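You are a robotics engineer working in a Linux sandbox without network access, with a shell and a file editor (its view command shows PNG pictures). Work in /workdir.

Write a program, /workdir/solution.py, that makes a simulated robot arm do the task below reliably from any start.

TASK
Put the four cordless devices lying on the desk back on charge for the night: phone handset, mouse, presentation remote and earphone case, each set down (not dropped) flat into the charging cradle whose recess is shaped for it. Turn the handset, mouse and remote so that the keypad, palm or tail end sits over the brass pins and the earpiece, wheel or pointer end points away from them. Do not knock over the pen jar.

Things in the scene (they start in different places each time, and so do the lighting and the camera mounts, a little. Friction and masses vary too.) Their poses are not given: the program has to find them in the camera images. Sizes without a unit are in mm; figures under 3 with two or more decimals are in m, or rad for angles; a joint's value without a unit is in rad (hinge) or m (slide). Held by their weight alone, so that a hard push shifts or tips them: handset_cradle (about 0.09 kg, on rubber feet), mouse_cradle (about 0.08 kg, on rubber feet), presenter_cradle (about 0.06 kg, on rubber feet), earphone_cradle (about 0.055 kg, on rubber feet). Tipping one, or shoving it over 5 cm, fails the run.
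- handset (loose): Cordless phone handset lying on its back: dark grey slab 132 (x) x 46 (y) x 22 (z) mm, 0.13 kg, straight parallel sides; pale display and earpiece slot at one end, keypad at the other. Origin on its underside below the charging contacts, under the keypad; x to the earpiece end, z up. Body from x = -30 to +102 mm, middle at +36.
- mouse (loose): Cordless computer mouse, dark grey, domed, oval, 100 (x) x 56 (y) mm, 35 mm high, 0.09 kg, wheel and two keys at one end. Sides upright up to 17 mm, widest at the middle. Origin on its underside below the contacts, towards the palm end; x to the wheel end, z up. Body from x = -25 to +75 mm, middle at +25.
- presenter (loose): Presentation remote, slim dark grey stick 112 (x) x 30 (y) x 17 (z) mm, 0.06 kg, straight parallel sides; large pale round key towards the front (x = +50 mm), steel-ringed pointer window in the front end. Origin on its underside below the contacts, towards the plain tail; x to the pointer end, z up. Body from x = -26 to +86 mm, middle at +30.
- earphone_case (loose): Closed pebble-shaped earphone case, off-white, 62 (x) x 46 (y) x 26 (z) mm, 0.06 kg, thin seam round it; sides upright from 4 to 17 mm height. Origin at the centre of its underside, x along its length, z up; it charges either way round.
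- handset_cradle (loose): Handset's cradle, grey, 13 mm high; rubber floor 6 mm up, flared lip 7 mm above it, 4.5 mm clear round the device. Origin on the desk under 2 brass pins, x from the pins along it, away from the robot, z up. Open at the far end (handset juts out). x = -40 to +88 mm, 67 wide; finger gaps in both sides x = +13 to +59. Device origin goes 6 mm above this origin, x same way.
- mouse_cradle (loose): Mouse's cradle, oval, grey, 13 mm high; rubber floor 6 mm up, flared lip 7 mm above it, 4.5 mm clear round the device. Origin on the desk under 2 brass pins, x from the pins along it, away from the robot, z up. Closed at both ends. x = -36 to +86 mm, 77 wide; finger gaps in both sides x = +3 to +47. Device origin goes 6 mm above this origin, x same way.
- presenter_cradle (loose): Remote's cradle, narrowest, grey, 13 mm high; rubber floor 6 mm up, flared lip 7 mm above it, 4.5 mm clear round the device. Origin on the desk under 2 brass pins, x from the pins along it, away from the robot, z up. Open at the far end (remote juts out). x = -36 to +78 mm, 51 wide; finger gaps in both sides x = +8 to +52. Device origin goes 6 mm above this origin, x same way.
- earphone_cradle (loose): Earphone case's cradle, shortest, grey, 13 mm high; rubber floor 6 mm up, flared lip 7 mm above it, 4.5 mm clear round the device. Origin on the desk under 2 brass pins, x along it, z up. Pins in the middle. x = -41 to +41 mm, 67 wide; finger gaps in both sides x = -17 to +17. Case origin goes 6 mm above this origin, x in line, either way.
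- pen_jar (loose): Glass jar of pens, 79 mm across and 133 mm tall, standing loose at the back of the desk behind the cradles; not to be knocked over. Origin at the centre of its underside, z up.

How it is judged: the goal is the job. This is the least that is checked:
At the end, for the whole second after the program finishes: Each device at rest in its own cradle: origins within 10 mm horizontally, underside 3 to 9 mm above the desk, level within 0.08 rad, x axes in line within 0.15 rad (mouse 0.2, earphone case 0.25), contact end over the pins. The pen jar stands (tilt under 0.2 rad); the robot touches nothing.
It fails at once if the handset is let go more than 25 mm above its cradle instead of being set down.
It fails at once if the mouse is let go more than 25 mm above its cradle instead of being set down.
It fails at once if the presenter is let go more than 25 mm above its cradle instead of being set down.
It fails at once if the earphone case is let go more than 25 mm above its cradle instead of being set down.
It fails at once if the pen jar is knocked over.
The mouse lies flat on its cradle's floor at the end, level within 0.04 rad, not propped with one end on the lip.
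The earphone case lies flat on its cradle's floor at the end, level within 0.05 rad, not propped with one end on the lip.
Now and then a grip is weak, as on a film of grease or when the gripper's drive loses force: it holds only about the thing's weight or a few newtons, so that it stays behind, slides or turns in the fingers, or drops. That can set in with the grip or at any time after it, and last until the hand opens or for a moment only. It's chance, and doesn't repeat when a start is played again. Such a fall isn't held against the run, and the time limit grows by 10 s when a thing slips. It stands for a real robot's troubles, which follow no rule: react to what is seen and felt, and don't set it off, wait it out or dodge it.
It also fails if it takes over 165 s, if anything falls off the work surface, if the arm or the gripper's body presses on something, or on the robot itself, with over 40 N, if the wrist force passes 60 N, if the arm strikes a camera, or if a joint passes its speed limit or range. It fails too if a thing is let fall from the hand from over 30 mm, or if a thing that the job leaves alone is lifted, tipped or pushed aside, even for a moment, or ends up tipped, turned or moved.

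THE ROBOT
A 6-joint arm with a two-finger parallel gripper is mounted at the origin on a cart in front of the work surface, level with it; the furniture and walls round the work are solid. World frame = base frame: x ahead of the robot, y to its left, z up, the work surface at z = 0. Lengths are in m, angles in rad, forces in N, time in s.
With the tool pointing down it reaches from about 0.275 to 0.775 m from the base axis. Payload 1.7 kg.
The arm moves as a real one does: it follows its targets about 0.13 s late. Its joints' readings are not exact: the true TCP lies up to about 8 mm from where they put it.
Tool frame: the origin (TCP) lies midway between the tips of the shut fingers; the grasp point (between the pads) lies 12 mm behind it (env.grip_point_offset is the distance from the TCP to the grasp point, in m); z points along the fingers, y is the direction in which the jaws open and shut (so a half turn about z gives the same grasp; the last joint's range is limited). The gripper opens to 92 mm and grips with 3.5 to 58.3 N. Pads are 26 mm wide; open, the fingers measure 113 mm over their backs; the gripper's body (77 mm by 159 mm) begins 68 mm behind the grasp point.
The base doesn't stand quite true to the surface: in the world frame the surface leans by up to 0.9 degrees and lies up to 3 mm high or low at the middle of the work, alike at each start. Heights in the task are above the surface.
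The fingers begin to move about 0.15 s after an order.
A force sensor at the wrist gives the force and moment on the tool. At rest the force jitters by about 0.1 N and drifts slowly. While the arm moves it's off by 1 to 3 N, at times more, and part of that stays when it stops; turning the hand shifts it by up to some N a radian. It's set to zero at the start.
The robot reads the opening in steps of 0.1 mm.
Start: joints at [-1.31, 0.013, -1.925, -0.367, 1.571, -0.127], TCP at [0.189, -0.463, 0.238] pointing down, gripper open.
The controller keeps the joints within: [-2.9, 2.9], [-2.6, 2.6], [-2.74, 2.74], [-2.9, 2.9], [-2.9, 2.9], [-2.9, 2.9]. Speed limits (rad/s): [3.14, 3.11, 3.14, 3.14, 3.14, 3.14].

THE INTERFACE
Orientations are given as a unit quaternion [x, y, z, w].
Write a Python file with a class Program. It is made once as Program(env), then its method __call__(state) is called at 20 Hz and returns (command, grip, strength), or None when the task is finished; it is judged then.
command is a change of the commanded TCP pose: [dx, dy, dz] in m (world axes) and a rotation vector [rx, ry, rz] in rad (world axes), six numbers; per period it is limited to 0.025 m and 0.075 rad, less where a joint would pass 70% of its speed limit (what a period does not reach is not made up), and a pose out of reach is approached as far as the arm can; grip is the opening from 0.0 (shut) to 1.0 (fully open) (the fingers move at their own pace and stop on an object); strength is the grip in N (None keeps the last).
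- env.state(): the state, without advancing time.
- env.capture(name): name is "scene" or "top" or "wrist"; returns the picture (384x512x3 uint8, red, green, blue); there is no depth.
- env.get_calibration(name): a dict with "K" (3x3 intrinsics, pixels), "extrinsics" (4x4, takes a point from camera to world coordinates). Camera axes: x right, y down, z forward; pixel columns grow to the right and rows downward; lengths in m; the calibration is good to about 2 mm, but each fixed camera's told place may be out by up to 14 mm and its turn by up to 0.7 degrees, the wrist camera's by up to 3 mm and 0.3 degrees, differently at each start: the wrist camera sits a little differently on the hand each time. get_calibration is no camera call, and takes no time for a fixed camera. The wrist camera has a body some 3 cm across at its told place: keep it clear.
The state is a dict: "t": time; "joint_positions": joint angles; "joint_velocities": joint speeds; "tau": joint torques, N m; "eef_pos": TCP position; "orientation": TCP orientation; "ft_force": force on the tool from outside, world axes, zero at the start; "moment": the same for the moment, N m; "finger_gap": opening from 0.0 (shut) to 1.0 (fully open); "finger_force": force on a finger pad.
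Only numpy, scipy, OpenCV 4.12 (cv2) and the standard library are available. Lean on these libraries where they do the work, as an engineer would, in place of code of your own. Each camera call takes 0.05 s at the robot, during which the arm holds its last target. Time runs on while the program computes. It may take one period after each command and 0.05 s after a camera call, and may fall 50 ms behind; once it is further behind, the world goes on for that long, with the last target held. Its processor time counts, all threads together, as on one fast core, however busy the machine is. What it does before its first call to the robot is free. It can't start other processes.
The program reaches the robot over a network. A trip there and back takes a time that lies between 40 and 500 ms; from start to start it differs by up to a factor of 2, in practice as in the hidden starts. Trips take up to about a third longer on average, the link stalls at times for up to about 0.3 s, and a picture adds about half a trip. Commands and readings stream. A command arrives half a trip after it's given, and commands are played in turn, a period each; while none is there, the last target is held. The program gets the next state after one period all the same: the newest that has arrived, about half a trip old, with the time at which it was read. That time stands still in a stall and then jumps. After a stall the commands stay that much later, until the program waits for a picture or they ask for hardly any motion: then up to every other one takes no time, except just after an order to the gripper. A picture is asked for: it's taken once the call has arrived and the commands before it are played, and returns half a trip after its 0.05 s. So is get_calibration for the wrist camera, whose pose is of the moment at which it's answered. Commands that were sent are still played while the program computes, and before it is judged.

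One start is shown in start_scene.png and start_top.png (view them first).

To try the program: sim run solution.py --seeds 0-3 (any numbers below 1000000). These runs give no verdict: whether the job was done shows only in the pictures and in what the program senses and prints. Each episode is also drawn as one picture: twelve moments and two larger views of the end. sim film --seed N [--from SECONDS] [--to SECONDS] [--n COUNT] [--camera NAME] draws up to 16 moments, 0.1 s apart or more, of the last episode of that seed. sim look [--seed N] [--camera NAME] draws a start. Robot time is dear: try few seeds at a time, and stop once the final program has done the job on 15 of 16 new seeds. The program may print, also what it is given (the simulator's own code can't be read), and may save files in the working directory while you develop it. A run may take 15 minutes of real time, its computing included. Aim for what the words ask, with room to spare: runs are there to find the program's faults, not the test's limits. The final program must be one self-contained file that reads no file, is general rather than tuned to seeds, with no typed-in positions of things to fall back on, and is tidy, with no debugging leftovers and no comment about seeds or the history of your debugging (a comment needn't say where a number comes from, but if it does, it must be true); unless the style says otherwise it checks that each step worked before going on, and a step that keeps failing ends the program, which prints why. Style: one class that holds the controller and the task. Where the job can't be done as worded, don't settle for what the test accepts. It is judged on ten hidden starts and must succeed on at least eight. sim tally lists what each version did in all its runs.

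View /workdir/start_scene.png

View /workdir/start_top.png

```bash
cd /workdir; ls -la; sim --help; sim run --help; sim look --help; sim film --help; nproc; python3 -c "import cv2, scipy, numpy; print(cv2.__version__, scipy.__version__, numpy.__version__)"; pip list 2>/dev/null
```

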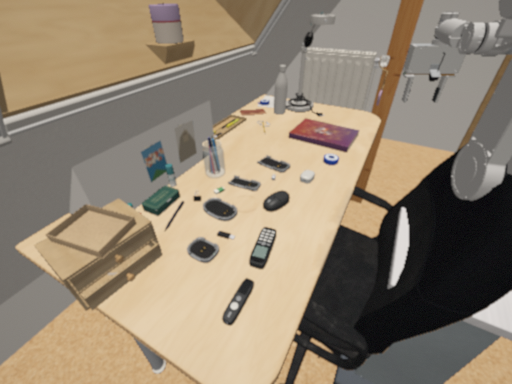

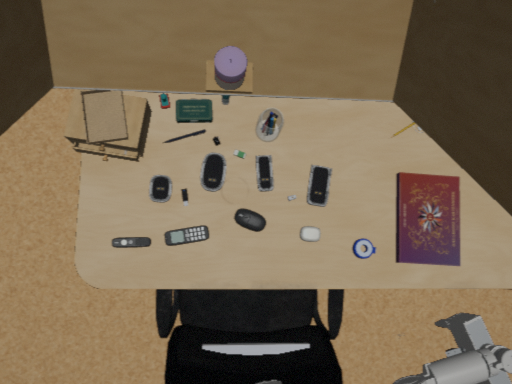

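```text
total 520
drwxr-xr-x  3 agent agent   4096 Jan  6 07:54 .
drwxr-xr-x 23 root  root    4096 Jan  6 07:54 ..
drwxr-xr-x  2 agent agent   4096 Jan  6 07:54 pics
-rw-r--r--  1 agent agent 254696 Jan  1  1970 start_scene.png
-rw-r--r--  1 agent agent 261445 Jan  1  1970 start_top.png
usage: sim [-h] {run,look,film,tally} ...

positional arguments:
  {run,look,film,tally}

options:
  -h, --help            show this help message and exit
usage: sim run [-h] [--seeds SEEDS] [--film] program

positional arguments:
  program

options:
  -h, --help     show this help message and exit
  --seeds SEEDS
  --film
usage: sim look [-h] [--seed SEED] [--camera CAMERA]

options:
  -h, --help       show this help message and exit
  --seed SEED
  --camera CAMERA
usage: sim film [-h] [--seed SEED] [--from START] [--to STOP] [--n N]
                [--camera CAMERA]

options:
  -h, --help       show this help message and exit
  --seed SEED
  --from START
  --to STOP
  --n N
  --camera CAMERA
4
4.12.0 1.16.1 2.3.5
```

```bash
cd /workdir; for s in 0 1 2 3 4 5; do sim look --seed $s --camera top; done; sim look --seed 0 --camera wrist; sim look --seed 1; ls pics; sim tally
```

```text
picture: /workdir/pics/look_1.png
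picture: /workdir/pics/look_2.png
picture: /workdir/pics/look_3.png
picture: /workdir/pics/look_4.png
picture: /workdir/pics/look_5.png
picture: /workdir/pics/look_6.png
picture: /workdir/pics/look_7.png
picture: /workdir/pics/look_8.png
look_1.png
look_2.png
look_3.png
look_4.png
look_5.png
look_6.png
look_7.png
look_8.png
no runs yet
```

```bash
cd /workdir; python3 -c "
import cv2,numpy as np
ims=[cv2.imread(f'pics/look_{i}.png') for i in range(1,9)]
print([i.shape for i in ims])
ims=[cv2.resize(i,(768,576)) for i in ims]
cv2.imwrite('m.png',np.vstack([np.hstack(ims[0:2]),np.hstack(ims[2:4]),np.hstack(ims[4:6])]))
cv2.imwrite('m2.png',np.hstack(ims[6:8]))
"
```

View /workdir/m.png

View /workdir/m2.png

```text
[(384, 512, 3), (384, 512, 3), (384, 512, 3), (384, 512, 3), (384, 512, 3), (384, 512, 3), (384, 512, 3), (384, 512, 3)]
```

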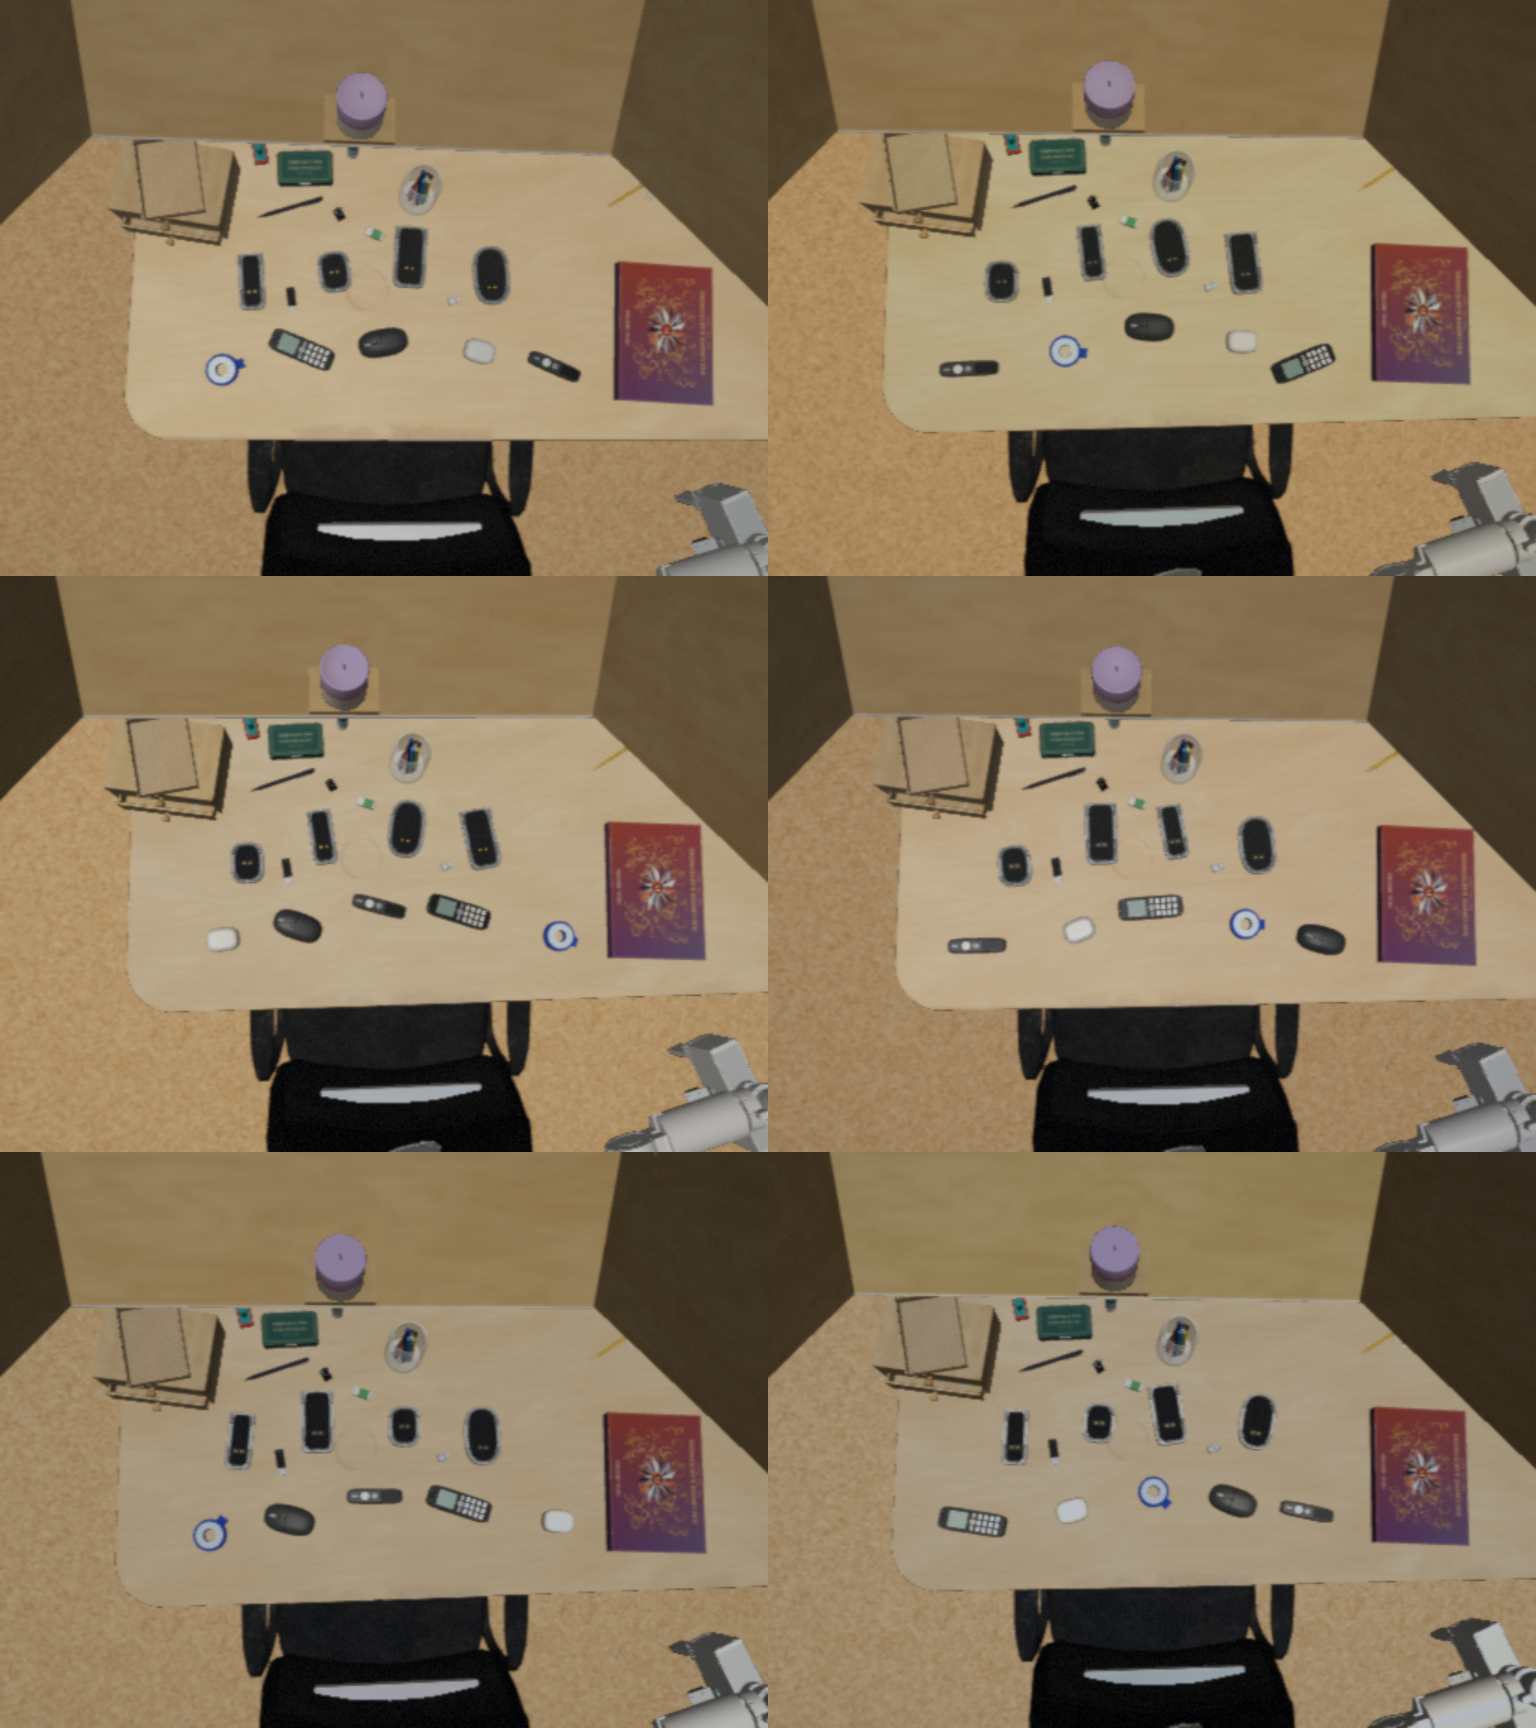

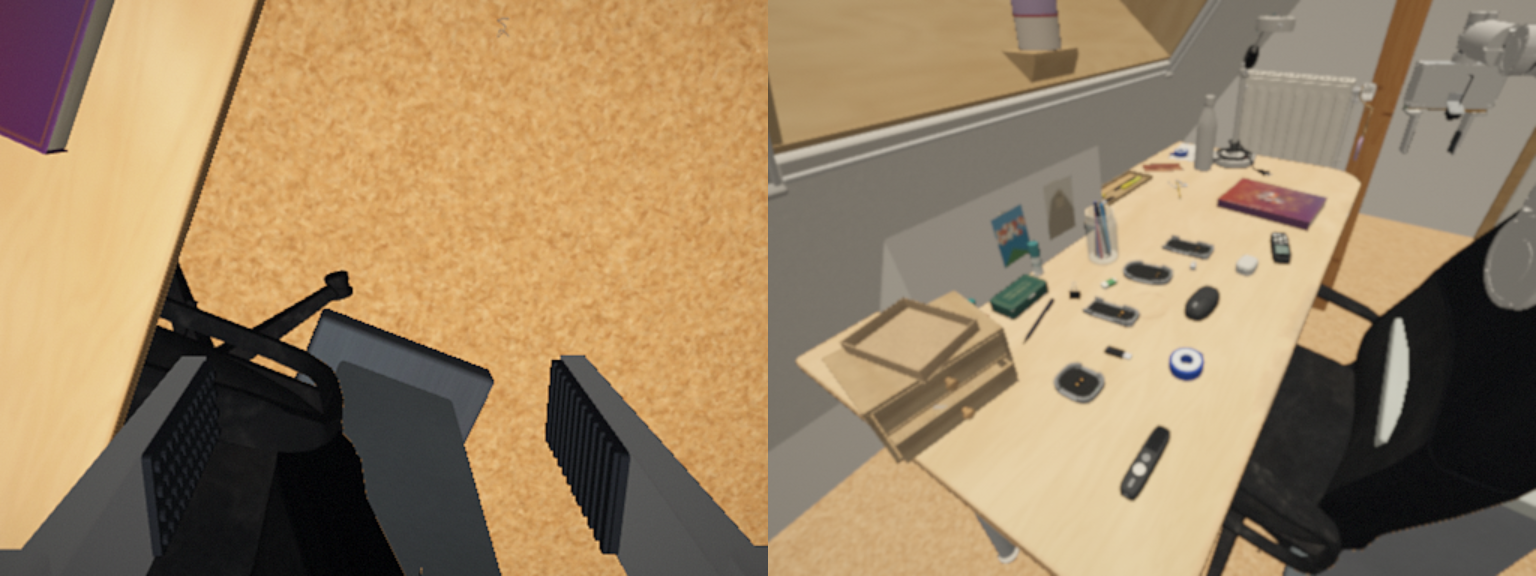

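```bash
cd /workdir; mkdir -p d; cat > probe0.py <<'E'
import numpy as np, cv2, pickle
np.set_printoptions(precision=4,suppress=True)
class Program:
    def __init__(s,env):
        s.env=env; s.n=0
        print(env.state(), env.grip_point_offset, [a for a in dir(env) if a[0]!='_'])
        out={}
        for c in ('top','scene','wrist'):
            im=env.capture(c); cal=env.get_calibration(c); print(c,cal, env.state()['t']); out[c]=(im,cal)
        out['state']=env.state()
        pickle.dump(out,open('d/p0.pkl','wb'))
    def __call__(s,st):
        s.n+=1
        print(s.n,st['t'],st['eef_pos'],st['finger_gap'],st['finger_force'],st['ft_force'])
        if s.n>40: return None
        return [0,0,0.005 if s.n<11 else 0,0,0,0],0.0,20
E
sim run probe0.py --seeds 0
```

```text
seed 0: ran (6.12 s)
  peaks (forces smoothed over 0.04 s; joint_speed as a share of its limit): {'wrist_N': 0.87, 'joint_speed': 0.11}
  printed:
    {'t': 0.0, 'joint_positions': array([-1.3098,  0.0133, -1.926 , -0.3672,  1.5708, -0.1269]), 'joint_velocities': array([ 0.001 , -0.0005, -0.0017, -0.0002, -0.0015, -0.    ]), 'tau': array([ -0.0632, -13.0552,  13.1729,  -3.2358,  -0.0201,   0.0216]), 'eef_pos': array([ 0.189 , -0.4626,  0.238 ]), 'orientation': array([ 0.8301, -0.5576, -0.0005, -0.0004]), 'ft_force': array([0., 0., 0.]), 'moment': array([-0.    , -0.0005,  0.0003]), 'finger_force': 0.0, 'finger_gap': 1.0004241896889274} 0.0115 ['PlanningError', 'capture', 'get_calibration', 'grip_point_offset', 'state']
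    top {'K': array([[461.2968,   0.    , 260.9782],
           [  0.    , 461.2968, 186.4969],
           [  0.    ,   0.    ,   1.    ]]), 'extrinsics': array([[-0.0032, -0.9876,  0.157 ,  0.4129],
           [-0.9968, -0.0093, -0.079 ,  0.1315],
           [ 0.0794, -0.1567, -0.9844,  1.3979],
           [ 0.    ,  0.    ,  0.    ,  1.    ]])} 0.5
    scene {'K': array([[259.3481,   0.    , 254.1317],
           [  0.    , 259.3481, 185.1489],
           [  0.    ,   0.    ,   1.    ]]), 'extrinsics': array([[-0.8854, -0.2551,  0.3885,  0.2583],
           [-0.4639,  0.5343, -0.7066,  0.5942],
           [-0.0273, -0.8059, -0.5914,  0.5385],
           [ 0.    ,  0.    ,  0.    ,  1.    ]])} 1.2
    wrist {'K': array([[419.8358,   0.    , 251.9481],
           [  0.    , 419.8358, 188.1269],
           [  0.    ,   0.    ,   1.    ]]), 'extrinsics': array([[-0.9258, -0.3629, -0.1059,  0.2193],
           [-0.378 ,  0.8888,  0.259 , -0.5346],
           [ 0.0002,  0.2798, -0.9601,  0.4001],
           [ 0.    ,  0.    ,  0.    ,  1.    ]])} 2.3083
    1 2.3083 [ 0.189  -0.4626  0.2379] 1.0004241896889274 0.0 [ 0.0178  0.0513 -0.0873]
    2 2.4667 [ 0.189  -0.4626  0.238 ] 1.0004241896889274 0.0 [ 0.0863  0.0937 -0.0423]
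    3 2.5167 [ 0.189  -0.4626  0.2379] 1.0004241896889274 0.0 [ 0.0617  0.0556 -0.0256]
    4 2.5417 [ 0.189  -0.4626  0.2379] 1.0004241896889274 0.0 [-0.0219  0.0108 -0.1068]
    5 2.5917 [ 0.189  -0.4626  0.238 ] 1.0004241896889274 0.0 [ 0.0381  0.0681 -0.1019]
    6 2.6417 [ 0.189  -0.4626  0.238 ] 1.0004241896889274 0.0 [ 0.0138  0.1128 -0.1495]
    7 2.6917 [ 0.189  -0.4626  0.238 ] 1.0004241896889274 0.0 [ 0.0765  0.0945 -0.0689]
    8 2.7583 [ 0.189  -0.4626  0.2379] 1.0004241896889274 0.0 [ 0.0018  0.0943 -0.056 ]
    9 2.8083 [ 0.189  -0.4626  0.238 ] 1.0004241896889274 0.0 [0.0568 0.1047 0.0327]
    10 2.8583 [ 0.189  -0.4626  0.2379] 1.0004241896889274 0.0 [0.0127 0.0883 0.0041]
    11 2.8917 [ 0.189  -0.4626  0.238 ] 1.0004241896889274 0.0 [ 0.0545 -0.2096  0.0851]
    12 2.9083 [ 0.189  -0.4625  0.2379] 1.0004241896889274 0.0 [ 0.186  -0.2532 -0.108 ]
    13 2.9583 [ 0.1888 -0.4617  0.2385] 1.0004241896889274 0.0 [-0.0307  0.219  -0.8407]
    14 3.0083 [ 0.1887 -0.4613  0.2417] 0.9522514683489233 0.0 [-0.5567 -0.3283 -0.9518]
    15 3.0583 [ 0.1888 -0.4619  0.2473] 0.8413421796824015 0.0 [ 0.1637  0.1214 -0.0067]
    16 3.0833 [ 0.1889 -0.4623  0.2505] 0.7763650206656515 0.0 [0.3083 0.5871 0.1373]
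    17 3.1333 [ 0.1891 -0.4629  0.2568] 0.6385686317163367 0.0 [-0.1517  0.0011 -0.0266]
    18 3.1833 [ 0.1891 -0.4631  0.2624] 0.49629105938655643 0.0 [-0.1154 -0.177  -0.2263]
    19 3.2333 [ 0.1892 -0.4631  0.2675] 0.3517728953665434 0.0 [ 0.1634 -0.2071 -0.3744]
    20 3.3333 [ 0.1891 -0.4629  0.2772] 0.079541005003263 0.0 [ 0.1291 -0.1309 -0.4643]
    21 3.3833 [ 0.1891 -0.463   0.2821] 0.02800739612790951 0.0 [-0.1317  0.066  -0.2924]
    22 3.4333 [ 0.1892 -0.4634  0.2864] 0.010082662606047423 0.0 [-0.1257  0.1109  0.774 ]
    23 3.4333 [ 0.1892 -0.4634  0.2864] 0.010082662606047423 0.0 [-0.1257  0.1109  0.774 ]
    24 3.475 [ 0.1893 -0.4638  0.2885] 0.004481183380465521 0.0 [-0.0449  0.156   0.5922]
    25 3.525 [ 0.1893 -0.4636  0.2891] 0.004481183380465521 0.0 [0.0634 0.1566 0.1295]
    26 3.575 [ 0.1892 -0.4632  0.2887] 0.004481183380465521 0.0 [-0.1013  0.1411 -0.254 ]
    27 3.7083 [ 0.1891 -0.463   0.2885] 0.004481183380465521 0.0 [-0.1252  0.0784 -0.2992]
    28 3.7583 [ 0.1891 -0.463   0.2885] 0.004481183380465521 0.0 [-0.1056  0.0935 -0.2444]
    29 3.8 [ 0.1891 -0.463   0.2885] 0.004481183380465521 0.0 [-0.0846  0.115  -0.2482]
    30 3.8 [ 0.1891 -0.463   0.2885] 0.004481183380465521 0.0 [-0.0846  0.115  -0.2482]
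    31 3.8333 [ 0.1891 -0.463   0.2885] 0.004481183380465521 0.0 [-0.1603  0.0427 -0.1683]
    32 3.8833 [ 0.1891 -0.463   0.2885] 0.004481183380465521 0.0 [-0.0748  0.0544 -0.1898]
    33 3.9333 [ 0.1891 -0.463   0.2885] 0.004481183380465521 0.0 [-0.1252  0.0785 -0.4061]
    34 3.975 [ 0.1891 -0.463   0.2885] 0.004481183380465521 0.0 [-0.008   0.058  -0.1482]
    35 4.025 [ 0.1891 -0.463   0.2884] 0.004481183380465521 0.0 [-0.1086  0.1129 -0.2069]
    36 4.075 [ 0.1891 -0.463   0.2885] 0.004481183380465521 0.0 [-0.1184  0.118  -0.1774]
    37 4.125 [ 0.1891 -0.463   0.2884] 0.004481183380465521 0.0 [-0.1237  0.1156 -0.1502]
    38 4.225 [ 0.1891 -0.463   0.2885] 0.004481183380465521 0.0 [-0.0504  0.051  -0.1889]
    39 4.275 [ 0.1891 -0.463   0.2885] 0.004481183380465521 0.0 [-0.0403  0.1279 -0.1261]
    40 4.325 [ 0.1891 -0.463   0.2885] 0.004481183380465521 0.0 [-0.1022  0.0868 -0.3232]
    41 4.4083 [ 0.1891 -0.463   0.2885] 0.004481183380465521 0.0 [ 0.0357  0.1743 -0.1261]
seed 0 drawn, picture: /workdir/pics/film_1_0.png
1 run
```

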